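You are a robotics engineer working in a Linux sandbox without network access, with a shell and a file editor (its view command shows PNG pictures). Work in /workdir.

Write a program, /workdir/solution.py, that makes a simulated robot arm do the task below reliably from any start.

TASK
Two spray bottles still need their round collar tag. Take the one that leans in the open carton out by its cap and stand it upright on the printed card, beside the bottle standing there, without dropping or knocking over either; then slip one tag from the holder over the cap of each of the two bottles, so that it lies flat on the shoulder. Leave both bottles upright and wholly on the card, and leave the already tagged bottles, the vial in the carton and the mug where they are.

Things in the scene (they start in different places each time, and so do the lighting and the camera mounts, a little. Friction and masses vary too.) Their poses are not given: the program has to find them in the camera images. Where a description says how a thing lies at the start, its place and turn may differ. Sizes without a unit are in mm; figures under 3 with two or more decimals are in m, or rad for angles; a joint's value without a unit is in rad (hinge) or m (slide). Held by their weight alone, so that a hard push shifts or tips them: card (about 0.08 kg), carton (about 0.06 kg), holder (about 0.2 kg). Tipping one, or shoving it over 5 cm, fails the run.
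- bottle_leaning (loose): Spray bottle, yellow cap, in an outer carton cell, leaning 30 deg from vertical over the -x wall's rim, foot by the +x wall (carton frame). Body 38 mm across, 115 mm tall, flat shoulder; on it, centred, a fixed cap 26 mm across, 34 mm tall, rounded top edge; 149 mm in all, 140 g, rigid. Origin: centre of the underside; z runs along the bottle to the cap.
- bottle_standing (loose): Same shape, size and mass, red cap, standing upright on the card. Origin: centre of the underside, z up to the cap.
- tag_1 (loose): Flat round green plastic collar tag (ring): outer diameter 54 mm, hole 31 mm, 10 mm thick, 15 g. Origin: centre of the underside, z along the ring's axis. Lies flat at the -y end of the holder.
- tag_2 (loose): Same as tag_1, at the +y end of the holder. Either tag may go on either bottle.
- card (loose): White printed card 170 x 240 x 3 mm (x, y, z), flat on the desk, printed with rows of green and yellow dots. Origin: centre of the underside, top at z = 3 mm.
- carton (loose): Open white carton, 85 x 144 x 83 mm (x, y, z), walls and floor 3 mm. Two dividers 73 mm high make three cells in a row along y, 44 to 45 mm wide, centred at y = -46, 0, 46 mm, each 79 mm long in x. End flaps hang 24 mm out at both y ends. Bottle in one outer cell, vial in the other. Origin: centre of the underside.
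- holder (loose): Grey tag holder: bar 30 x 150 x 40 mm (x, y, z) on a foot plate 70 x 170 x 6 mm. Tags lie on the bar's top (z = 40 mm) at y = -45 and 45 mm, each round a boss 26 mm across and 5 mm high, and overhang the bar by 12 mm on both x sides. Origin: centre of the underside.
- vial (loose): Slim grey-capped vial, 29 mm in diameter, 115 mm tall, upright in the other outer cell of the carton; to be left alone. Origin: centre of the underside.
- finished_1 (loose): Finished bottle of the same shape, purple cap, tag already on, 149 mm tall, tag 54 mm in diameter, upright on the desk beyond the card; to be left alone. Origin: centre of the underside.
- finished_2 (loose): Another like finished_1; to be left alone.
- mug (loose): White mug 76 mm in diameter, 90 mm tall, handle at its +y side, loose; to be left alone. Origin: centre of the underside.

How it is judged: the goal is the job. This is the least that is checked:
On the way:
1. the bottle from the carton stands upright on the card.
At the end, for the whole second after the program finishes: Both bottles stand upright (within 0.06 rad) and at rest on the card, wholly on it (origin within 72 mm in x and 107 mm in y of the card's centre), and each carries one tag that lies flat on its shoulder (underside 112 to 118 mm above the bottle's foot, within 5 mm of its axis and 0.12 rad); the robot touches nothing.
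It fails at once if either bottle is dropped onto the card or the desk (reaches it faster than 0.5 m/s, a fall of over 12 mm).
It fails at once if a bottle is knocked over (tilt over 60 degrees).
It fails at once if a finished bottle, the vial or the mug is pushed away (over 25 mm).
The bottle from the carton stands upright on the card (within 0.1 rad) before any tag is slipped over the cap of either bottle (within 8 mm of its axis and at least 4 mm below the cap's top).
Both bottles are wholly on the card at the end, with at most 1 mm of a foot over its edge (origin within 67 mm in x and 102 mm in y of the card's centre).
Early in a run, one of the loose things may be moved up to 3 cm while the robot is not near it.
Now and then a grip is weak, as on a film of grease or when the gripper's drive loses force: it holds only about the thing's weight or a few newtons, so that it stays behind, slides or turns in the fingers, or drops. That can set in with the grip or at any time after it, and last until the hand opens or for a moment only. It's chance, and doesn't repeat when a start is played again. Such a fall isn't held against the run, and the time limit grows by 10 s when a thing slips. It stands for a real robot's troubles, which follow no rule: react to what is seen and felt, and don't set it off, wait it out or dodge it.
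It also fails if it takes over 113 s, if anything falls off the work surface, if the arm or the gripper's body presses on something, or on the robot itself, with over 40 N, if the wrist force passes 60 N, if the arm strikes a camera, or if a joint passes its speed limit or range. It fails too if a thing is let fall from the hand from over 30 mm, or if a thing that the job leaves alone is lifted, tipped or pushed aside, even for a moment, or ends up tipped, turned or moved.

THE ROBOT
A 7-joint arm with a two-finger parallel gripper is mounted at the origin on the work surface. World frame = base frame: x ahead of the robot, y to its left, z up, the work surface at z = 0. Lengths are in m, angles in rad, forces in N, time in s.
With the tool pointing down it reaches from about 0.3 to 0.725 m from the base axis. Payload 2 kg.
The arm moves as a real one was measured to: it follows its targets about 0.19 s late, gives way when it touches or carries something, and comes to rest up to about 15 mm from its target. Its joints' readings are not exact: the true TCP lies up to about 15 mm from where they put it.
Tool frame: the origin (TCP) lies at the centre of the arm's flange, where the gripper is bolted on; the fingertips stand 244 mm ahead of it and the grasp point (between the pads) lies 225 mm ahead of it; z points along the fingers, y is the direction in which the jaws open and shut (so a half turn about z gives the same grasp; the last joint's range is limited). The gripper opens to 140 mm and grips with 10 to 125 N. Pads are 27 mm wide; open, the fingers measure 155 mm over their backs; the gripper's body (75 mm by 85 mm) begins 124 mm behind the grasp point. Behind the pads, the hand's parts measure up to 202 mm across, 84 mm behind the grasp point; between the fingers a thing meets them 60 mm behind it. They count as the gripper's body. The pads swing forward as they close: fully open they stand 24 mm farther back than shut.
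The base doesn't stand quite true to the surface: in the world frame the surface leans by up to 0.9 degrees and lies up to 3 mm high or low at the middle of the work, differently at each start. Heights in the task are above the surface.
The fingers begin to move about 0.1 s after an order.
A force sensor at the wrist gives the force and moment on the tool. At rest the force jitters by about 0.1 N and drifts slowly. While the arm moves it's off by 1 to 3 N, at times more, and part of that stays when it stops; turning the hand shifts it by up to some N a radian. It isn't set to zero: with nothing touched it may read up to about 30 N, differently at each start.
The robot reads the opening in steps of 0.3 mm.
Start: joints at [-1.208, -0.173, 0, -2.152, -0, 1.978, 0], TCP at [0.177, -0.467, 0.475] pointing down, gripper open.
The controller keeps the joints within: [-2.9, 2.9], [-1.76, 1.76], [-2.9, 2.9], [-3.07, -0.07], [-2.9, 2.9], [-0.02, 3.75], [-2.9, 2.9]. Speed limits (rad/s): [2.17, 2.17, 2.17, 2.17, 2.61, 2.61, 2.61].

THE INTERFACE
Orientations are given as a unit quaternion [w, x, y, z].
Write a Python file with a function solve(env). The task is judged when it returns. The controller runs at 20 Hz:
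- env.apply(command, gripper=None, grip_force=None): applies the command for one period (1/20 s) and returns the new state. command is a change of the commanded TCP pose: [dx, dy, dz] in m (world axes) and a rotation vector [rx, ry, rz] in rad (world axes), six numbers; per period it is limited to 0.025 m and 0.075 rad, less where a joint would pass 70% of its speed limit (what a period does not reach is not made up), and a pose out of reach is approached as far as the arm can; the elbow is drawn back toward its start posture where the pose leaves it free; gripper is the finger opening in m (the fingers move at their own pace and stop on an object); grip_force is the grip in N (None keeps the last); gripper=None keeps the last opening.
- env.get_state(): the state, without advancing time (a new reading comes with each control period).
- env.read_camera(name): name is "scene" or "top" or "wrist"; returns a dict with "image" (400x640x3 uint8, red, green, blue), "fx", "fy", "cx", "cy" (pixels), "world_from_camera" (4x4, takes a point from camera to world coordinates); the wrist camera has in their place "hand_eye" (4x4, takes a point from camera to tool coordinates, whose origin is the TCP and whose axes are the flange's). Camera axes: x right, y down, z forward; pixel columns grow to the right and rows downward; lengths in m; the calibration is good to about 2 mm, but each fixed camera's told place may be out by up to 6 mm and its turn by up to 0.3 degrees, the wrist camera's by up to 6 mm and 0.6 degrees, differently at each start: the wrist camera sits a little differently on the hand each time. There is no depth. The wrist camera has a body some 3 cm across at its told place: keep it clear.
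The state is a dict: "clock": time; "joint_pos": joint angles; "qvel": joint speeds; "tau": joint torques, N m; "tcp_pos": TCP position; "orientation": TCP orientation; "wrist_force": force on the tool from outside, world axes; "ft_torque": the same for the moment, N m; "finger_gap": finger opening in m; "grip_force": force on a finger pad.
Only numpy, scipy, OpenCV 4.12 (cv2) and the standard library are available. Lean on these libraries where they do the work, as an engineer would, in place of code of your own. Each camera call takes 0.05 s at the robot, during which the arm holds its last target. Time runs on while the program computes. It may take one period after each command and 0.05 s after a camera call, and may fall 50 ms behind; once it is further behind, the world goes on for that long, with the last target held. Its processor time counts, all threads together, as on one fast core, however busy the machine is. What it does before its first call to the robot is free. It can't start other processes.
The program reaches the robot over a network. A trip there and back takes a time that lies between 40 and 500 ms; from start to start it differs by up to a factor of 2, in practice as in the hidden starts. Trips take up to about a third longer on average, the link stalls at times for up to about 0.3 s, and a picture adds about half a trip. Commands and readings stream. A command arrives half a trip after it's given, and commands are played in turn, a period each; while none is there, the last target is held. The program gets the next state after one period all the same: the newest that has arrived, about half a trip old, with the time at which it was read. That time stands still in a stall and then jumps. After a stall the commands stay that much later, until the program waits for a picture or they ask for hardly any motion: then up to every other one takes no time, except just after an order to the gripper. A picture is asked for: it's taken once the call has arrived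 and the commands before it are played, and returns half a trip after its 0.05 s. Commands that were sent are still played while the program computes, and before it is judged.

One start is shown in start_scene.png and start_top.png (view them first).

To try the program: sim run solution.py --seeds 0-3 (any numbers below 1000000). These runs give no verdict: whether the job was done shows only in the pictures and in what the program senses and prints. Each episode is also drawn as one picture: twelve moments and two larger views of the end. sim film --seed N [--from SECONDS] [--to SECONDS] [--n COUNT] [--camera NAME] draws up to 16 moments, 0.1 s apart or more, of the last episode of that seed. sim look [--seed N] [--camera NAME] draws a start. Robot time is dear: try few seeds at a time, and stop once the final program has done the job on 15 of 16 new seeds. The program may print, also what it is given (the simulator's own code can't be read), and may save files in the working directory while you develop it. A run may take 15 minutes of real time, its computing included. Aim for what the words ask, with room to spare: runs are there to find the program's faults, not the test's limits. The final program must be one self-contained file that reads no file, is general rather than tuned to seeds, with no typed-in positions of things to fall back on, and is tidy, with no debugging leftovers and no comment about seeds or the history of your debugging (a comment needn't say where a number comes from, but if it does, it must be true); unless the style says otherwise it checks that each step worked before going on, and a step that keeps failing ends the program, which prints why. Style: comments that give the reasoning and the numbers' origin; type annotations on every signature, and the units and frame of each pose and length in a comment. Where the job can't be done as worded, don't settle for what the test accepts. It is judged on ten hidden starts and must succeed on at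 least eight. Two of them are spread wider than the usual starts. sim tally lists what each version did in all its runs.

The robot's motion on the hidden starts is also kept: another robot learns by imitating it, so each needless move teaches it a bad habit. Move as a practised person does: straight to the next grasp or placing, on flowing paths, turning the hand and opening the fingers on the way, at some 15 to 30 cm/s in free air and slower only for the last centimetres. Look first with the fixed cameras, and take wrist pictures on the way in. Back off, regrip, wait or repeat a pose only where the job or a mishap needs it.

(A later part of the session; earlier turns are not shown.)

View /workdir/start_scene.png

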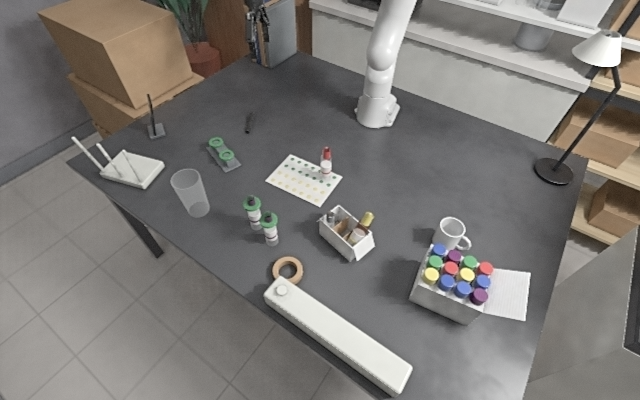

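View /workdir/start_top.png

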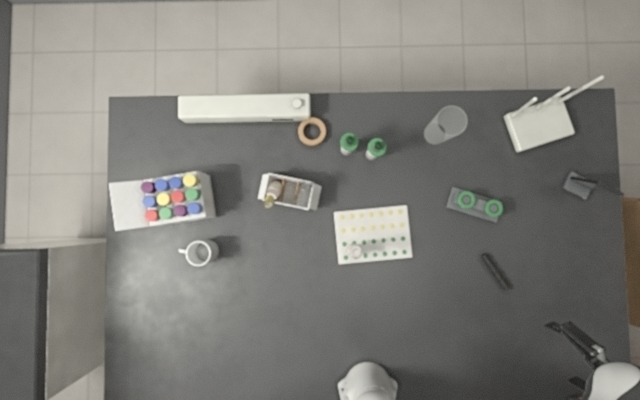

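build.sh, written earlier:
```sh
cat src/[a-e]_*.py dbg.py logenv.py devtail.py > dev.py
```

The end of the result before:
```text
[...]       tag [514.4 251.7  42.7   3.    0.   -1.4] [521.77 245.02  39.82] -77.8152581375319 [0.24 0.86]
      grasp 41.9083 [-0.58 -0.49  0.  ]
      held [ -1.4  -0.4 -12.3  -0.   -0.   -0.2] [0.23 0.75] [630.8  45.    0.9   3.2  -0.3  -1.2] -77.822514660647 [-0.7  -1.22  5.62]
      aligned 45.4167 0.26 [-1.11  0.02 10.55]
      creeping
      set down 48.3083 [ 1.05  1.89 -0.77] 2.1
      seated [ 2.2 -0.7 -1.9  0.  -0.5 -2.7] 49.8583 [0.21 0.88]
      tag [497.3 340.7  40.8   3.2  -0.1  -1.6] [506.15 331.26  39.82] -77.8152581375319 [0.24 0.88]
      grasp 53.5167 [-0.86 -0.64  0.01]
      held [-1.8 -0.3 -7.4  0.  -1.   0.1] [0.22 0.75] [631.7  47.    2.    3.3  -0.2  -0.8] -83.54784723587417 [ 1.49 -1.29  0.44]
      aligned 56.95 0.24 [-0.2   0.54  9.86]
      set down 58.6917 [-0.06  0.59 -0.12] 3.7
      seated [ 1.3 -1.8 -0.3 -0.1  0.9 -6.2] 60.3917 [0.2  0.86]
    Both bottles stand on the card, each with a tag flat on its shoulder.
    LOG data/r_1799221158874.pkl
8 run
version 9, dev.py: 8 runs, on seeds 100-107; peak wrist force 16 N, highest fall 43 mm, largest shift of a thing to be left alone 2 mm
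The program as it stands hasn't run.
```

```bash
cd /workdir; ls; ls data | tail -30; wc -l src/*; cat src/a_head.py src/b_arm.py
```

```bash
cd /workdir; cat src/c_vision.py
```

```bash
cd /workdir; cat src/d_survey.py; cat lib.py vw.py pf.py build.sh devtail.py logenv.py dbg.py
```

```bash
cd /workdir; head -c 29000 src/e_job.py
```

```bash
cd /workdir; tail -c +29001 src/e_job.py
```

```text
build.sh
c.py
c2.py
coarse.py
data
dbg.py
dev.py
dev_f.py
devtail.py
ex.py
ex_body.py
grab.py
kin.py
lib.py
logenv.py
mock.py
mont.py
old
pf.py
pics
pnp.py
rp.py
src
start_scene.png
start_top.png
tm.py
ts.py
tv.py
vw.py
z.py
ex_1799217762876.pkl
ex_1799217764059.pkl
g_1799217458146.pkl
g_1799217458364.pkl
g_1799217482066.pkl
g_1799217482887.pkl
g_1799217483260.pkl
g_1799217483264.pkl
g_1799217491160.pkl
g_1799217491407.pkl
g_1799217492482.pkl
g_1799217492732.pkl
g_1799217499339.pkl
g_1799217500078.pkl
g_1799217500852.pkl
g_1799217502056.pkl
g_1799217507640.pkl
g_1799217507873.pkl
r_1799221008828.pkl
r_1799221010299.pkl
r_1799221010976.pkl
r_1799221019783.pkl
r_1799221105773.pkl
r_1799221113315.pkl
r_1799221122210.pkl
r_1799221158874.pkl
  106 src/a_head.py
  190 src/b_arm.py
  392 src/c_vision.py
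  101 src/d_survey.py
  598 src/e_job.py
 1387 total
"""Stand the leaning spray bottle on the card, then slip a collar tag over each bottle.

The fixed cameras find everything to about a centimetre. The tag's hole leaves only 2.5 mm
round the cap, so every grasp and placing is then measured with the wrist camera: the card's
dots tie its pictures together, and the finger pads tie the camera to the hand.

Units are m, rad, N and s throughout; pixels are marked px. Frames:
  world  the robot's base frame, as the joint readings or a fixed camera's calibration give it
  tool   origin at the flange, z along the fingers, y along the jaws' travel
  hand   the tool frame moved to the grasp point and turned half round x, so that z points back
         up the fingers and an upright thing held from above has no turn in it
  own    a thing's own frame from the task's description (origin on its underside, z up)
A "pose" is a 4x4 matrix from own (or hand, or camera) coordinates to the frame named.
A "stance" is a hand pose in the world as [x, y, z, yaw, pitch, roll] (intrinsic z, y, x).
"""
from __future__ import annotations

from collections import deque
from contextlib import suppress
from dataclasses import dataclass
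from functools import cached_property, partial
from itertools import combinations
from typing import Any, Callable, Sequence

import cv2
import numpy as np
from scipy.interpolate import CubicHermiteSpline
from scipy.ndimage import uniform_filter1d
from scipy.optimize import least_squares
from scipy.spatial.transform import Rotation

Array = np.ndarray
UP = np.array([0.0, 0.0, 1.0])

# Sizes from the task's description, m, in each thing's own frame.
BODY_R, SHOULDER_Z, CAP_R, CAP_TOP_Z = 0.019, 0.115, 0.013, 0.149
CAP_MID_Z = (SHOULDER_Z + CAP_TOP_Z) / 2
TAG_R, HOLE_R, TAG_H = 0.027, 0.0155, 0.010
CARD_H, HOLDER_H, TAG_PITCH, VIAL_H = 0.003, 0.040, 0.090, 0.115
CARTON_HALF, CARTON_H, WALL, CELL_Y = np.array([0.0425, 0.072]), 0.083, 0.003, 0.046
LEAN = np.radians(30)
GRASP_DEPTH, TIP_SHUT, PAD_HALF, PAD_THICK = 0.225, 0.244, 0.0135, 0.0075
PERIOD = 0.05  # s


class StepFailed(Exception):
    """A step did not work; the message says what was seen or felt."""


# ---------------------------------------------------------------------------- geometry

def make_pose(position: Sequence[float] = (0, 0, 0), yaw: float = 0.0, pitch: float = 0.0,
              roll: float = 0.0) -> Array:
    """Pose from a position (m) and intrinsic z, y, x angles (rad)."""
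    pose = np.eye(4)
    pose[:3, :3] = Rotation.from_euler("ZYX", [yaw, pitch, roll]).as_matrix()
    pose[:3, 3] = position
    return pose


def stance_of(pose: Array) -> Array:
    """A pose as [x, y, z, yaw, pitch, roll] (m, rad), in the same frame."""
    return np.r_[pose[:3, 3], Rotation.from_matrix(pose[:3, :3]).as_euler("ZYX")]


def pose_of(stance: Array) -> Array:
    """The inverse of stance_of."""
    return make_pose(stance[:3], *stance[3:])


def transform(pose: Array, points: Array) -> Array:
    """Points (..., 3; m) taken from the pose's own frame to its parent frame."""
    return np.asarray(points) @ pose[:3, :3].T + pose[:3, 3]


def nudged(pose: Array, change: Array) -> Array:
    """The pose shifted (m) and turned (rotation vector, rad) along its own axes."""
    step = np.eye(4)
    step[:3, :3] = cv2.Rodrigues(change[3:])[0]
    step[:3, 3] = change[:3]
    return pose @ step


def twist(start: Array, end: Array) -> Array:
    """Shift (m) and rotation vector (rad) from one world pose to another, in world axes."""
    turn = Rotation.from_matrix(end[:3, :3] @ start[:3, :3].T).as_rotvec()
    return np.r_[end[:3, 3] - start[:3, 3], turn]


def wrap(angle: float) -> float:
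    """The same angle within +-pi."""
    return (angle + np.pi) % (2 * np.pi) - np.pi


def tip_reach(gap: float) -> float:
    """How far (m) the fingertips stand beyond the grasp point at an opening (m).

    The pads swing on an arc. One of 0.1 m radius, centred 4.9 mm off the middle, gives the
    24 mm of retreat at full opening that the description states.
    """
    return TIP_SHUT - GRASP_DEPTH - 0.1 + np.sqrt(0.1 ** 2 - (gap / 2 - 0.0049) ** 2)


TOOL_FROM_HAND = make_pose((0, 0, GRASP_DEPTH), roll=np.pi)
HAND_FROM_TOOL = np.linalg.inv(TOOL_FROM_HAND)


# ---------------------------------------------------------------------------- the arm

# Modified Denavit-Hartenberg rows (a m, d m, alpha rad) of a Franka Panda, whose joint limits
# this arm has; with the flange 0.107 m further on they reproduce the reported TCP.
LINKS = [(0, 0.333, 0), (0, 0, -np.pi / 2), (0, 0.316, np.pi / 2), (0.0825, 0, np.pi / 2),
         (-0.0825, 0.384, -np.pi / 2), (0, 0, np.pi / 2), (0.088, 0.107, np.pi / 2)]
# rad: the controller's limits less about 0.12; the elbow also stays 0.2 short of straight (-0.47).
JOINT_LOW = np.array([-2.78, -1.64, -2.78, -2.96, -2.78, 0.1, -2.78])
JOINT_HIGH = np.array([2.78, 1.64, 2.78, -0.67, 2.78, 3.63, 2.78])
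# The arm lags and sticks like joint springs (N m/rad) plus a spring at the flange (N/m, N m/rad)
# working against dry friction (N m). These values match logged free moves to about 2 mm.
JOINT_SPRING = np.diag([40.0, 30, 50, 25, 35, 25, 10])
FLANGE_SPRING = np.diag([750.0, 750, 750, 15, 15, 15])
FRICTION = np.array([0.8, 1.1, 0.8, 1.0, 0.7, 0.7, 0.33])
ELBOW_PULL = 0.03 * np.array([0, 1, 1, 1, 1, 1, 0])  # share per period, fitted to the same logs
REVERSAL = 0.006  # rad of joint travel over which the friction is taken to change sides
FRICTION_SHARE = 0.8  # fed forward; a little short, since too much makes the arm hunt
TRIM_GAIN = 0.1  # per period
FEEDBACK_LAG = 12  # periods from a command to its effect being read: a trip plus the arm's lag
PICTURE_AGE = 0.13  # s before the state that comes with it; found from the card's dots in motion

FAST, NEAR, SLOW = 0.27, 0.12, 0.05  # m/s: free air, close to things, the last centimetres
JOINT_STEP = 0.065  # rad per period: 60 % of the slower joints' limit; the controller cuts at 70 %
TURN_RATE = 1.1  # rad/s, three quarters of what the controller accepts


def kinematics(joints: Array) -> tuple[Array, Array]:
    """Tool pose in the world, and its Jacobian (world axes), at the joint angles (rad)."""
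    pose, frames = np.eye(4), []
    for (a, d, alpha), angle in zip(LINKS, joints):
        ca, sa, c, s = np.cos(alpha), np.sin(alpha), np.cos(angle), np.sin(angle)
        pose = pose @ np.array([[c, -s, 0, a], [s * ca, c * ca, -sa, -d * sa],
                                [s * sa, c * sa, ca, d * ca], [0, 0, 0, 1]])
        frames.append(pose)
    axes, origins = np.array(frames)[:, :3, 2], np.array(frames)[:, :3, 3]
    return pose, np.vstack([np.cross(axes, pose[:3, 3] - origins).T, axes.T])


class Arm:
    """Moves the grasp point along smooth paths, to about a millimetre of the joint readings."""

    def __init__(self, env: Any) -> None:
        self.env = env
        self.state = env.get_state()
        self.home = self.state["joint_pos"].copy()
        self.ordered_gap = self.gap  # m: the opening last asked for
        self.start_afresh()

    def start_afresh(self) -> None:
        """Take the arm's present pose to be the commanded one."""
        self.joints = self.state["joint_pos"].copy()  # rad: the posture of the last command
        self.sent = self.hand @ HAND_FROM_TOOL  # world pose of the tool as last commanded
        self.goal = stance_of(self.hand)  # stance the hand was last told to take
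        self.sliding = np.zeros(7)  # -1..1: which way each joint last moved
        self.trim = np.zeros(3)  # m, world: added to the goal to cancel sag and model error
        # The recent goal positions and trims (m, world), one per period.
        self.trail = deque([np.r_[self.goal[:3], self.trim]] * 2 * FEEDBACK_LAG, 2 * FEEDBACK_LAG)

    @property
    def hand(self) -> Array:
        """Hand pose in the world, from the newest joint readings."""
        pose = np.eye(4)
        pose[:3, :3] = Rotation.from_quat(self.state["orientation"], scalar_first=True).as_matrix()
        pose[:3, 3] = self.state["tcp_pos"]
        return pose @ TOOL_FROM_HAND

    @property
    def gap(self) -> float:
        """Finger opening, m."""
        return self.state["finger_gap"]

    def solve_joints(self, joints: Array, hand: Array) -> tuple[Array, Array]:
        """One controller step from `joints` (rad) to a world hand pose: new joints, Jacobian."""
        tool, jacobian = kinematics(joints)
        inverse = np.linalg.pinv(jacobian, rcond=0.01)
        elbow = (np.eye(7) - inverse @ jacobian) @ (ELBOW_PULL * (self.home - joints))
        return joints + inverse @ twist(tool, hand @ HAND_FROM_TOOL) + elbow, jacobian

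    def can_reach(self, stances: Sequence[Array]) -> bool:
        """Whether straight moves through the stances keep all joints well inside their range."""
        joints, start = self.joints, self.goal
        for end in stances:
            for stance in np.linspace(start, end, 15)[1:]:
                joints, _ = self.solve_joints(joints, pose_of(stance))
                if np.any(joints < JOINT_LOW) or np.any(joints > JOINT_HIGH):
                    return False
            start = end
        return True

    def step(self, stance: Array, gap: float | None = None, force: float | None = None,
             steer: bool = True) -> None:
        """Command a stance for one period; `steer` is off where contact would mislead the trim."""
        hand = pose_of(stance + np.r_[self.trim, 0, 0, 0])
        joints, jacobian = self.solve_joints(self.joints, hand)
        self.sliding = np.clip(self.sliding + (joints - self.joints) / REVERSAL, -1, 1)
        # Lead the goal by the spring stretch that the friction takes up (up to 7 mm at the pads).
        stiffness = JOINT_SPRING + jacobian.T @ FLANGE_SPRING @ jacobian
        lead = jacobian @ np.linalg.solve(stiffness, FRICTION_SHARE * FRICTION * self.sliding)
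        tool = hand @ HAND_FROM_TOOL
        tool[:3, 3] += lead[:3]
        tool[:3, :3] = cv2.Rodrigues(lead[3:])[0] @ tool[:3, :3]
        if gap is not None:
            self.ordered_gap = gap
        before = self.state["clock"]
        self.state = self.env.apply(twist(self.sent, tool), gripper=gap, grip_force=force)
        self.sent, self.joints, self.goal = tool, joints, stance.copy()
        self.trail.append(np.r_[stance[:3], self.trim])
        if steer and self.state["clock"] > before:
            self.update_trim()

    def off_path(self) -> Array:
        """World vector (m) to the grasp point from the nearest point of its recent path.

        The network's delay varies, so being behind along the path is not counted as an error.
        """
        path = np.array(self.trail)[:-3, :3]
        legs, offsets = np.diff(path, axis=0), self.hand[:3, 3] - path[:-1]
        share = np.clip((offsets * legs).sum(1) / ((legs ** 2).sum(1) + 1e-12), 0, 1)
        misses = offsets - share[:, None] * legs
        return misses[np.linalg.norm(misses, axis=1).argmin()]

    def update_trim(self) -> None:
        """Learn the standing error at low speed, allowing for trim that is still under way."""
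        if np.abs(self.state["qvel"]).max() < 0.25:  # rad/s; faster, corner cutting dominates
            wanted = self.trail[-FEEDBACK_LAG][3:] - self.off_path()
            self.trim = np.clip(self.trim + TRIM_GAIN * (wanted - self.trim), -0.015, 0.015)

    def plan(self, legs: Sequence[tuple[Array, float]]) -> Array:
        """One stance per period that flows through (stance, speed m/s) legs, corners rounded."""
        stances, times = [self.goal], [0.0]
        for stance, speed in legs:
            change = stance - stances[-1]
            # The flange swings round the grasp point when the hand tilts, so it sets the pace too.
            flange = twist(*(pose_of(s) @ HAND_FROM_TOOL for s in (stances[-1], stance)))[:3]
            times.append(times[-1] + max(np.linalg.norm(change[:3]) / speed,
                                         np.linalg.norm(flange) / FAST,
                                         np.linalg.norm(change[3:]) / TURN_RATE, 0.001))
            stances.append(stance)
        # Two running means (0.35 s and 0.15 s) ease the ends and cut corners by 2 cm at most.
        clock = np.arange(-3, np.ceil(times[-1] / PERIOD) + 5) * PERIOD
        path = np.column_stack([np.interp(clock, times, axis) for axis in np.transpose(stances)])
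        for width in (7, 3):
            path = uniform_filter1d(path, width, axis=0, mode="nearest")
        return path

    def follow(self, path: Array, gap: float | None = None, steer: bool = True,
               stop: Callable[[], bool] | None = None) -> bool:
        """Play a path, setting the fingers' opening (m) on the way; False if `stop` ended it."""
        for index, stance in enumerate(path):
            # The controller drops whatever a period cannot reach, so take fast stretches in parts.
            joints, _ = self.solve_joints(self.joints, pose_of(stance + np.r_[self.trim, 0, 0, 0]))
            parts = int(np.clip(np.ceil(np.abs(joints - self.joints).max() / JOINT_STEP), 1, 4))
            for part in np.linspace(self.goal, stance, parts + 1)[1:]:
                self.step(part, gap if index == 0 else None, steer=steer)
            if stop is not None and stop():
                return False
        return True

    def move(self, legs: Sequence[tuple[Array, float]], gap: float | None = None) -> None:
        """Plan and play a free move."""
        self.follow(self.plan(legs), gap)

    def hold(self, until: Callable[[], bool], timeout: float, steer: bool = True) -> bool:
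        """Keep the goal until the condition holds; False if `timeout` (s) passed first."""
        for _ in range(round(timeout / PERIOD)):
            if until():
                return True
            self.step(self.goal, steer=steer)
        return until()

    def set_fingers(self, gap: float, force: float | None, seconds: float) -> None:
        """Order an opening (m) and grip (N), and keep still while the fingers get there."""
        self.step(self.goal, gap, force, steer=False)
        self.hold(lambda: False, seconds, steer=False)

    def picture(self, camera: str) -> tuple[dict, Array]:
        """A picture, and the hand's world pose at its moment (the arm is still coasting then)."""
        before = self.state
        shot = self.env.read_camera(camera)
        after = self.state = self.env.get_state()
        if np.linalg.norm(self.hand[:3, 3] - self.goal[:3]) > 0.04:  # far more than lag and sag
            self.start_afresh()
            raise StepFailed("the arm did not get where it was sent")
        span = max(after["clock"] - before["clock"], PICTURE_AGE)
        self.trail.extend([self.trail[-1]] * round(span / PERIOD))
        joints = CubicHermiteSpline([0, span], [before["joint_pos"], after["joint_pos"]],
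                                    [before["qvel"], after["qvel"]])(span - PICTURE_AGE)
        return shot, kinematics(joints)[0] @ TOOL_FROM_HAND
```

```text

# ---------------------------------------------------------------------------- pictures

class View:
    """One picture, with its camera's pose in the world (or whichever frame it is given in)."""

    def __init__(self, shot: dict, camera: Array) -> None:
        self.camera = camera
        self.shot = shot  #DEV
        self.focal = np.array([shot["fx"], shot["fy"]])  # px
        self.centre = np.array([shot["cx"], shot["cy"]])  # px
        rgb = shot["image"].astype(np.float32) + 8  # the offset tames colour noise in the dark
        # Most of every picture is the grey desk, so the median tint is that of the light.
        sparse = rgb[::8, ::8].reshape(-1, 3)
        tint = np.median(sparse / sparse.mean(1, keepdims=True), axis=0)
        self.r, self.g, self.b = (plane / t for plane, t in zip(cv2.split(rgb), tint))
        self.grey = (self.r + self.g + self.b) / 3

    @cached_property
    def red(self) -> Array:
        """Redness in grey levels. Differences of channels keep a blurred edge where it is."""
        return self.r - np.maximum(self.g, self.b)

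    @cached_property
    def green(self) -> Array:
        """Greenness in grey levels."""
        return self.g - np.maximum(self.r, self.b)

    @cached_property
    def yellow(self) -> Array:
        """Yellowness in grey levels; the last term keeps out the brown of bottle and dividers."""
        return np.minimum(self.r, self.g) - self.b - 0.5 * np.abs(self.r - self.g)

    def hue(self, colour: str) -> Array:
        """A colour's strength relative to the brightness: about 0.3 on caps, tags and dots."""
        return getattr(self, colour) / self.grey

    def project(self, points: Array) -> Array:
        """Pixels (..., 2) of points (..., 3; m) given in the frame of the camera's pose."""
        local = (points - self.camera[:3, 3]) @ self.camera[:3, :3]
        return local[..., :2] / local[..., 2:] * self.focal + self.centre

    def at_height(self, pixel: Array, z: float) -> Array:
        """The point (m) at height z (m) on a pixel's ray."""
        ray = self.camera[:3, :3] @ np.r_[(pixel - self.centre) / self.focal, 1]
        return self.camera[:3, 3] + ray * (z - self.camera[2, 3]) / ray[2]

    def eye_in(self, pose: Array) -> Array:
        """The camera's place (m) in the own frame of a thing at the pose."""
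        return (self.camera[:3, 3] - pose[:3, 3]) @ pose[:3, :3]


def sample(field: Array, pixels: Array) -> Array:
    """Bilinear values of an image at pixels (..., n, 2); zero outside it."""
    flat = pixels.astype(np.float32).reshape(-1, pixels.shape[-2], 2)
    return cv2.remap(field, flat, None, cv2.INTER_LINEAR).reshape(pixels.shape[:-1])


def blur(field: Array, sigma: float) -> Array:
    """Gaussian blur, sigma in px."""
    return cv2.GaussianBlur(field, (0, 0), sigma)


def blobs(field: Array, level: float, areas: tuple[float, float]) -> list[Array]:
    """Centres (px) of the patches above a level whose area (px^2) is within the range."""
    _, _, stats, centres = cv2.connectedComponentsWithStats((field > level).astype(np.uint8))
    return [centre for centre, area in zip(centres[1:], stats[1:, cv2.CC_STAT_AREA])
            if areas[0] <= area <= areas[1]]


def spread(half: float, step: float) -> Array:
    """Evenly spaced values from -half to half, zero among them."""
    count = int(round(half / step))
    return np.arange(-count, count + 1) * step


def grid(xs: Sequence[float], ys: Sequence[float], zs: Sequence[float] = (0.0,)) -> Array:
    """All combinations of the coordinates, as points (n, 3)."""
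    return np.stack(np.meshgrid(xs, ys, zs, indexing="ij"), -1).reshape(-1, 3)


def search(view: View, fields: Sequence[tuple[Array, Array]], poses: Sequence[Array],
           shifts: Array) -> tuple[Array, float]:
    """The best of the poses, each tried at all shifts (m, own axes), and its score.

    `fields` pairs an image with the thing's points (m, own frame) at which it should be high;
    the score is the sum of the mean values there.
    """
    best, best_score = poses[0], -np.inf
    for pose in poses:
        moved = shifts @ pose[:3, :3].T
        scores = sum(sample(field, view.project(transform(pose, points) + moved[:, None])).mean(1)
                     for field, points in fields)
        if scores.max() > best_score:
            best, best_score = pose @ make_pose(shifts[scores.argmax()]), scores.max()
    return best, float(best_score)


def adjust(start: Array, prior: Array, sigma: Sequence[float],
           errors: Callable[[Array], Array]) -> Array:
    """The pose that robustly minimises errors(pose), which are in units of their noise.

    It is held to the prior pose by `sigma`: shift (m) and turn (rad) along the prior's axes.
    """
    x0 = twist(np.eye(4), np.linalg.inv(prior) @ start) / sigma

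    def residuals(step: Array) -> Array:
        x = x0 + step
        e = errors(nudged(prior, x * sigma))
        return np.r_[np.sign(e) * np.sqrt(4 * np.log1p(e ** 2 / 4)), x]  # Cauchy loss on data only

    step = least_squares(residuals, np.zeros(6), ftol=1e-3).x
    return nudged(prior, (x0 + step) * sigma)


def arc(radius: float, z: float | Array, angles: Array, outward: float | None = None) -> Array:
    """Edge elements on a circle round the own z axis, as rows [point, tangent, outward] (m).

    "Outward" points to where the image is lower: radially out, or along z with the given sign.
    """
    radial = np.column_stack([np.cos(angles), np.sin(angles), 0 * angles])
    points = radial * radius + np.multiply.outer(z, UP)
    return np.hstack([points, np.cross(UP, radial),
                      radial if outward is None else np.tile(outward * UP, (len(angles), 1))])


def line(start: Sequence[float], end: Sequence[float], outward: Sequence[float], n: int) -> Array:
    """Edge elements on a straight line (m, own frame), in the form that arc() gives."""
    points = np.linspace(start, end, n + 2)[1:-1]
    along = np.subtract(end, start) / np.linalg.norm(np.subtract(end, start))
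    return np.hstack([points, np.tile(along, (n, 1)), np.tile(outward, (n, 1))])


def edge_pixels(view: View, pose: Array, edges: Array) -> tuple[Array, Array]:
    """Where edge elements appear (px), and their unit normals there, pointing outward."""
    pixels, ahead, out = (view.project(transform(pose, edges[:, :3] + 1e-4 * step))
                          for step in (0, edges[:, 3:6], edges[:, 6:]))
    normals = (ahead - pixels)[:, ::-1] * [1, -1]
    normals /= np.linalg.norm(normals, axis=1, keepdims=True) + 1e-12
    return pixels, normals * np.sign((normals * (out - pixels)).sum(1, keepdims=True))


def search_edges(view: View, field: Array, outline: Callable[[Array], Array],
                 poses: Sequence[Array], shifts: Array, signed: bool = True) -> Array:
    """The pose and shift (m, own axes) at which the image falls most across an outline.

    outline(eye) gives the edge elements seen from a camera place (m, own frame). Unless
    `signed`, a rise counts as well. The square root keeps a few glints from ruling.
    """
    best, best_score = poses[0], -np.inf
    for pose in poses:
        edges = outline(view.eye_in(pose))
        _, normals = edge_pixels(view, pose, edges)
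        pixels = view.project(transform(pose, edges[:, :3] + shifts[:, None]))
        fall = sample(field, pixels - normals) - sample(field, pixels + normals)
        scores = (np.sqrt(np.abs(fall)) * (np.sign(fall) if signed else 1)).mean(1)
        if scores.max() > best_score:
            best, best_score = pose @ make_pose(shifts[scores.argmax()]), scores.max()
    return best


def fit_edges(view: View, field: Array, outline: Callable[[Array], Array], prior: Array,
              sigma: Sequence[float], reaches: Sequence[float]) -> tuple[Array, float]:
    """Snap an outline to the steepest falls of an image within `reaches` (px), round by round.

    Returns the pose and the share of the outline that found an edge within 1 px.
    """
    pose = prior
    for reach in reaches:
        edges = outline(view.eye_in(pose))
        pixels, normals = edge_pixels(view, pose, edges)
        offsets = spread(reach + 1, 0.25)
        across = pixels[:, None] + offsets[:, None] * normals[:, None]
        profile = sample(field, across)
        fall = uniform_filter1d(profile[:, :-8] - profile[:, 8:], 3, axis=1)  # over 2 px
        weight = np.clip(fall.max(1) / max(np.percentile(fall.max(1), 70), 3.0), 0, 1)
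        if reach < 2 and field is not view.grey:
            # Colour is blurred over some 3 px but brightness is sharp: close in, use both.
            grey = sample(view.grey, across)
            fall += np.sign(grey[:, :1] - grey[:, -1:]) * uniform_filter1d(
                grey[:, :-8] - grey[:, 8:], 3, axis=1)
        found = offsets[4:-4][fall.argmax(1)]
        weight[np.abs(found) >= reach] = 0  # the fall goes on beyond the search: not an edge
        targets = pixels + found[:, None] * normals

        def misses(pose: Array) -> Array:
            return ((view.project(transform(pose, edges[:, :3])) - targets) * normals).sum(1)

        pose = adjust(pose, prior, sigma, lambda p: misses(p) * weight / 0.4)  # 0.4 px of noise
    return pose, float(np.mean((np.abs(misses(pose)) < 1) & (weight > 0.25)))


# ---------------------------------------------------------------------------- finding things

def calibrate_wrist(shot: dict, gap: float) -> Array:
    """The wrist camera's pose in the hand frame, shifted until the finger pads are where seen.

    The told pose may be out by 6 mm and 0.6 degrees, 8 mm in all at the pads. A pure shift
    cancels both there, and the pads are where accuracy is needed.
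    """
    view = View(shot, HAND_FROM_TOOL @ shot["hand_eye"])
    tip, edges = -tip_reach(gap), []
    for side in (-1, 1):
        inner, outer = side * gap / 2, side * (gap / 2 + PAD_THICK)
        edges += [line((-PAD_HALF, inner, tip), (PAD_HALF, inner, tip), -UP, 16),
                  line((-PAD_HALF, inner, tip), (-PAD_HALF, outer, tip), -UP, 8),
                  line((-PAD_HALF, outer, tip), (-PAD_HALF, outer, tip + 0.03), (-1, 0, 0), 12),
                  line((PAD_HALF, inner, tip), (PAD_HALF, inner, tip + 0.03), (1, 0, 0), 12)]
    pads, smooth = np.eye(4), blur(view.grey, 0.7)
    for half, step in ((0.0105, 0.0015), (0.0015, 0.0003)):  # the pads may be lighter or darker
        pads = search_edges(view, smooth, lambda eye: np.vstack(edges), [pads],
                            grid(*[spread(half, step)] * 3), signed=False)
    return np.linalg.inv(pads) @ view.camera


# The card's dots (m, card frame), measured in wrist pictures against the card's stated size:
# four rows 44 mm apart of seven dots 32 mm apart, the two rows at -x green, the others yellow.
DOTS = grid(np.arange(-1.5, 2) * 0.044, np.arange(-3, 4) * 0.032, [CARD_H])


def search_card(view: View, guess: Array, window: float, turn: float) -> tuple[Array, float]:
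    """Rough card pose within `window` (m) and `turn` (rad) of a guess, and a score near 0.2."""
    dot = view.focal[0] * 0.007 / np.linalg.norm(view.eye_in(guess))  # a dot's radius, px
    green, yellow = (blur(np.clip(view.hue(c), 0, 0.3), 0.6 * dot) for c in ("green", "yellow"))
    between = grid([-0.044, 0, 0.044], np.arange(-2.5, 3) * 0.032, [CARD_H])
    # The dots repeat every 32 mm; the paper at both ends tells which column is which.
    ends = grid(spread(0.066, 0.022), [-0.111, 0.111], [CARD_H])
    paper = 0.1 * np.minimum(view.grey / (1.5 * np.median(view.grey[::8, ::8])), 1)
    fields = [(green, DOTS[:14]), (yellow, DOTS[14:]), (-green - yellow, between),
              (paper - 0.1, ends)]
    pose = guess
    for window, step, turn, notch in ((window, 0.007, turn, 0.09), (0.006, 0.002, 0.06, 0.02)):
        poses = [pose @ make_pose(yaw=yaw) for yaw in spread(turn, notch)]
        pose, score = search(view, fields, poses, grid(*[spread(window, step)] * 2))
    return pose, score


def fit_card(view: View, guess: Array, window: float) -> Array:
    """The card's pose from a wrist picture, good to about 0.3 mm relative to the camera."""
    pose, _ = search_card(view, guess, window, 4 * window)
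    ink = blur((view.g - view.b) / view.g, 0.8)  # both inks lack blue; shadows do not count
    radius = view.focal[0] * 0.007 / np.linalg.norm(view.eye_in(pose))  # px
    half = int(2 * radius)
    seen, centres = [], []
    for dot, pixel in zip(DOTS, view.project(transform(pose, DOTS))):
        left, top = np.round(pixel).astype(int) - half
        patch = ink[max(top, 0):top + 2 * half + 1, max(left, 0):left + 2 * half + 1]
        if patch.shape != (2 * half + 1,) * 2 or np.ptp(patch) < 0.1:
            continue
        paper = np.percentile(patch, 25)
        weights = np.clip((patch - paper) / (patch.max() - paper) - 0.35, 0, 0.3) / 0.3
        moments = cv2.moments(weights)
        # A whole dot is a compact disc, whose second moment is area^2 / (2 pi).
        area, compact = moments["m00"], moments["mu20"] + moments["mu02"]
        if 0.4 < area / (np.pi * radius ** 2) < 1.8 and compact < 1.2 * area ** 2 / (2 * np.pi):
            seen.append(dot)
            centres.append((left + moments["m10"] / area, top + moments["m01"] / area))
    if len(seen) < 8:
        raise StepFailed(f"only {len(seen)} of the card's dots are in sight")
    seen, centres = np.array(seen), np.array(centres)

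    def misses(pose: Array) -> Array:
        return (view.project(transform(pose, seen)) - centres).ravel()

    # Desk lean, joint errors and camera mount tilt the card by some 0.02 rad as it is seen.
    prior, sigma = pose, (0.02, 0.02, 0.02, 0.02, 0.02, 0.1)
    for noise in (2.0, 0.3, 0.07):  # px
        pose = adjust(pose, prior, sigma, lambda p: misses(p) / noise)
    if np.median(np.abs(misses(pose))) > 0.3:
        raise StepFailed("the dots in sight do not fit the card")
    return pose


def rim_edges(inset: float, sign: float, ends: bool = True) -> Array:
    """Edge elements round the carton's rim (own frame), `inset` (m) in from its outside."""
    (x, y), z = CARTON_HALF - inset, CARTON_H
    edges = [line((s * x, -y, z), (s * x, y, z), (s * sign, 0, 0), 18) for s in (-1, 1)]
    if ends:
        edges += [line((-x, s * y, z), (x, s * y, z), (0, s * sign, 0), 18) for s in (-1, 1)]
    return np.vstack(edges)


def carton_edges(eye: Array) -> Array:
    """The carton's white outline from the -x side (own frame); flaps blur the ends' outer edges."""
    x, y = CARTON_HALF
    return np.vstack([rim_edges(WALL, -1), rim_edges(0, 1, ends=False),
                      line((-x, -y, 0), (-x, y, 0), -UP, 18),
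                      *(line((-x, s * y, 0), (-x, s * y, 0.06), (0, s, 0), 12) for s in (-1, 1))])


def search_carton(view: View, poses: Sequence[Array], shifts: Array) -> tuple[Array, float]:
    """The carton pose that best lays its rim on thin bright lines; the score is near 0.15."""
    level = np.log(view.grey)
    ridge = np.clip(blur(level, 0.9) - blur(level, 3.0), -0.25, 0.25)
    return search(view, [(ridge, rim_edges(WALL / 2, 1)[:, :3])], poses, shifts)


def fit_carton(view: View, guess: Array) -> Array:
    """The carton's pose from a wrist picture; it may have been moved 3 cm since the guess."""
    turned = [guess @ make_pose(yaw=yaw) for yaw in spread(0.06, 0.06)]
    pose, _ = search_carton(view, turned, grid(*[spread(0.054, 0.003)] * 2))
    # That left the distance open: try places along the line of sight, and a little across it.
    eye = view.eye_in(pose) - CARTON_H * UP
    shifts = (grid(*[spread(0.0045, 0.0015)] * 2)
              + np.multiply.outer(spread(0.024, 0.004), eye / np.linalg.norm(eye))[:, None])
    turned = [pose @ make_pose(yaw=yaw) for yaw in spread(0.04, 0.02)]
    pose = search_edges(view, view.grey, carton_edges, turned, shifts.reshape(-1, 3))
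    pose, share = fit_edges(view, view.grey, carton_edges, pose,
                            (0.01, 0.01, 0.01, 0.015, 0.015, 0.05), (2.5, 1.5, 1.5))
    DBG.append((view, pose, carton_edges, 'carton', 0, share))
    if share < 0.35:
        raise StepFailed(f"only {share:.0%} of the carton's outline is in sight")
    return pose


def leaning_bottle(cell: float, lean: float = LEAN) -> Array:
    """The bottle's pose in the carton frame, in the cell at y = `cell` (m), leaning to -x (rad).

    Its foot's low edge is on the floor, and its side lies on the inner edge of the -x rim.
    """
    low_edge = -CARTON_HALF[0] + WALL + (CARTON_H - WALL) * np.tan(lean)
    return make_pose((low_edge + BODY_R * np.cos(lean), cell, WALL + BODY_R * np.sin(lean)),
                     pitch=-lean)


BOTTLE_FROM_CAP = make_pose(CAP_MID_Z * UP)  # the cap frame is the bottle's, moved to mid-cap
CAP_FROM_BOTTLE = np.linalg.inv(BOTTLE_FROM_CAP)


def cap_edges(eye: Array) -> Array:
    """The outline of the cap's coloured outer wall as seen from `eye` (m, cap frame).

    In the pictures the cap has no lid, and from within some 35 degrees of its axis the inside
    looks pale, so that the near half of the top edge bounds the colour too.
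    """
    top = CAP_TOP_Z - CAP_MID_Z
    facing, distance = np.arctan2(eye[1], eye[0]), np.hypot(eye[0], eye[1])
    half = np.arccos(CAP_R / max(distance, 1.5 * CAP_R))
    near = facing + np.linspace(-0.8, 0.8, 24) * half
    edges = [arc(CAP_R, -top, near, -1)]
    if np.arctan2(distance, eye[2] - top) < np.radians(35):
        edges += [arc(CAP_R, top, near, 1), arc(CAP_R, top, near + np.pi)]
    else:
        edges.append(arc(CAP_R, top, near + np.pi if eye[2] > top else near, 1))
    for angle in (facing - half, facing + half):
        radial = np.array([np.cos(angle), np.sin(angle), 0])
        edges.append(line(CAP_R * radial - top * UP, CAP_R * radial + top * UP, radial, 12))
    return np.vstack(edges)


def fit_bottle(view: View, colour: str, poses: Sequence[Array], shifts: Array,
               sigma: Sequence[float]) -> Array:
    """A bottle's pose from its cap in a wrist picture; shifts and sigma are in the cap frame."""
    field = getattr(view, colour)
    cap = search_edges(view, field, cap_edges, [pose @ BOTTLE_FROM_CAP for pose in poses], shifts)
    cap, share = fit_edges(view, field, cap_edges, cap, sigma, (3, 2.5, 1.5))
    eye = view.eye_in(cap)
    wall = arc(CAP_R, 0, np.arctan2(eye[1], eye[0]) + np.linspace(-0.8, 0.8, 9))[:, :3]
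    tint = np.median(sample(view.hue(colour), view.project(transform(cap, wall))))
    DBG.append((view, cap, cap_edges, colour, tint, share))
    if tint < 0.05 or share < 0.4:
        raise StepFailed(f"the {colour} cap is not where it should be")
    return cap @ CAP_FROM_BOTTLE


def tag_edges(eye: Array) -> Array:
    """A tag's silhouette from `eye` (m, tag frame), less the hole's far half, often in shadow."""
    angles = np.linspace(0, 2 * np.pi, 48, endpoint=False)
    toward = np.cos(angles) * eye[0] + np.sin(angles) * eye[1]
    # Where the outer wall faces the camera, the green reaches down to the underside. The ring
    # is a bevelled polygon: with these allowances, tags on a shoulder measure their true height.
    outer = arc(TAG_R - 0.0007, np.where(toward > TAG_R, 0.0005, TAG_H - 0.0005), angles)
    inner = arc(HOLE_R - 0.0003, TAG_H - 0.0005, angles[toward > 0])
    inner[:, 6:] *= -1
    return np.vstack([outer, inner])


def fit_tag(view: View, guesses: Sequence[Array], shifts: Array, sigma: Sequence[float]) -> Array:
    """A tag's pose from a wrist picture: the best fit from any guess and shift (m, own axes)."""
    angles = np.linspace(0, 2 * np.pi, 16, endpoint=False)
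    ring = np.vstack([arc(r, TAG_H / 2, angles)[:, :3] for r in (HOLE_R + 0.002, TAG_R - 0.002)])
    clear = np.vstack([arc(r, TAG_H / 2, angles)[:, :3] for r in (HOLE_R - 0.005, TAG_R + 0.004)])
    hue = np.clip(view.hue("green"), 0, 0.25)
    starts = [search(view, [(hue, ring), (-hue, clear)], [guess], shifts) for guess in guesses]
    fits = [(*fit_edges(view, view.green, tag_edges, pose, sigma, (5, 2.5, 1.5, 1.5)), score)
            for pose, score in starts]
    pose, share, score = max(fits, key=lambda fit: fit[1] + 2 * fit[2])
    DBG.append((view, pose, tag_edges, 'green', score, share))
    if score < 0.1 or share < 0.4:
        raise StepFailed("no tag is where it should be")
    return pose
DBG=[]
```

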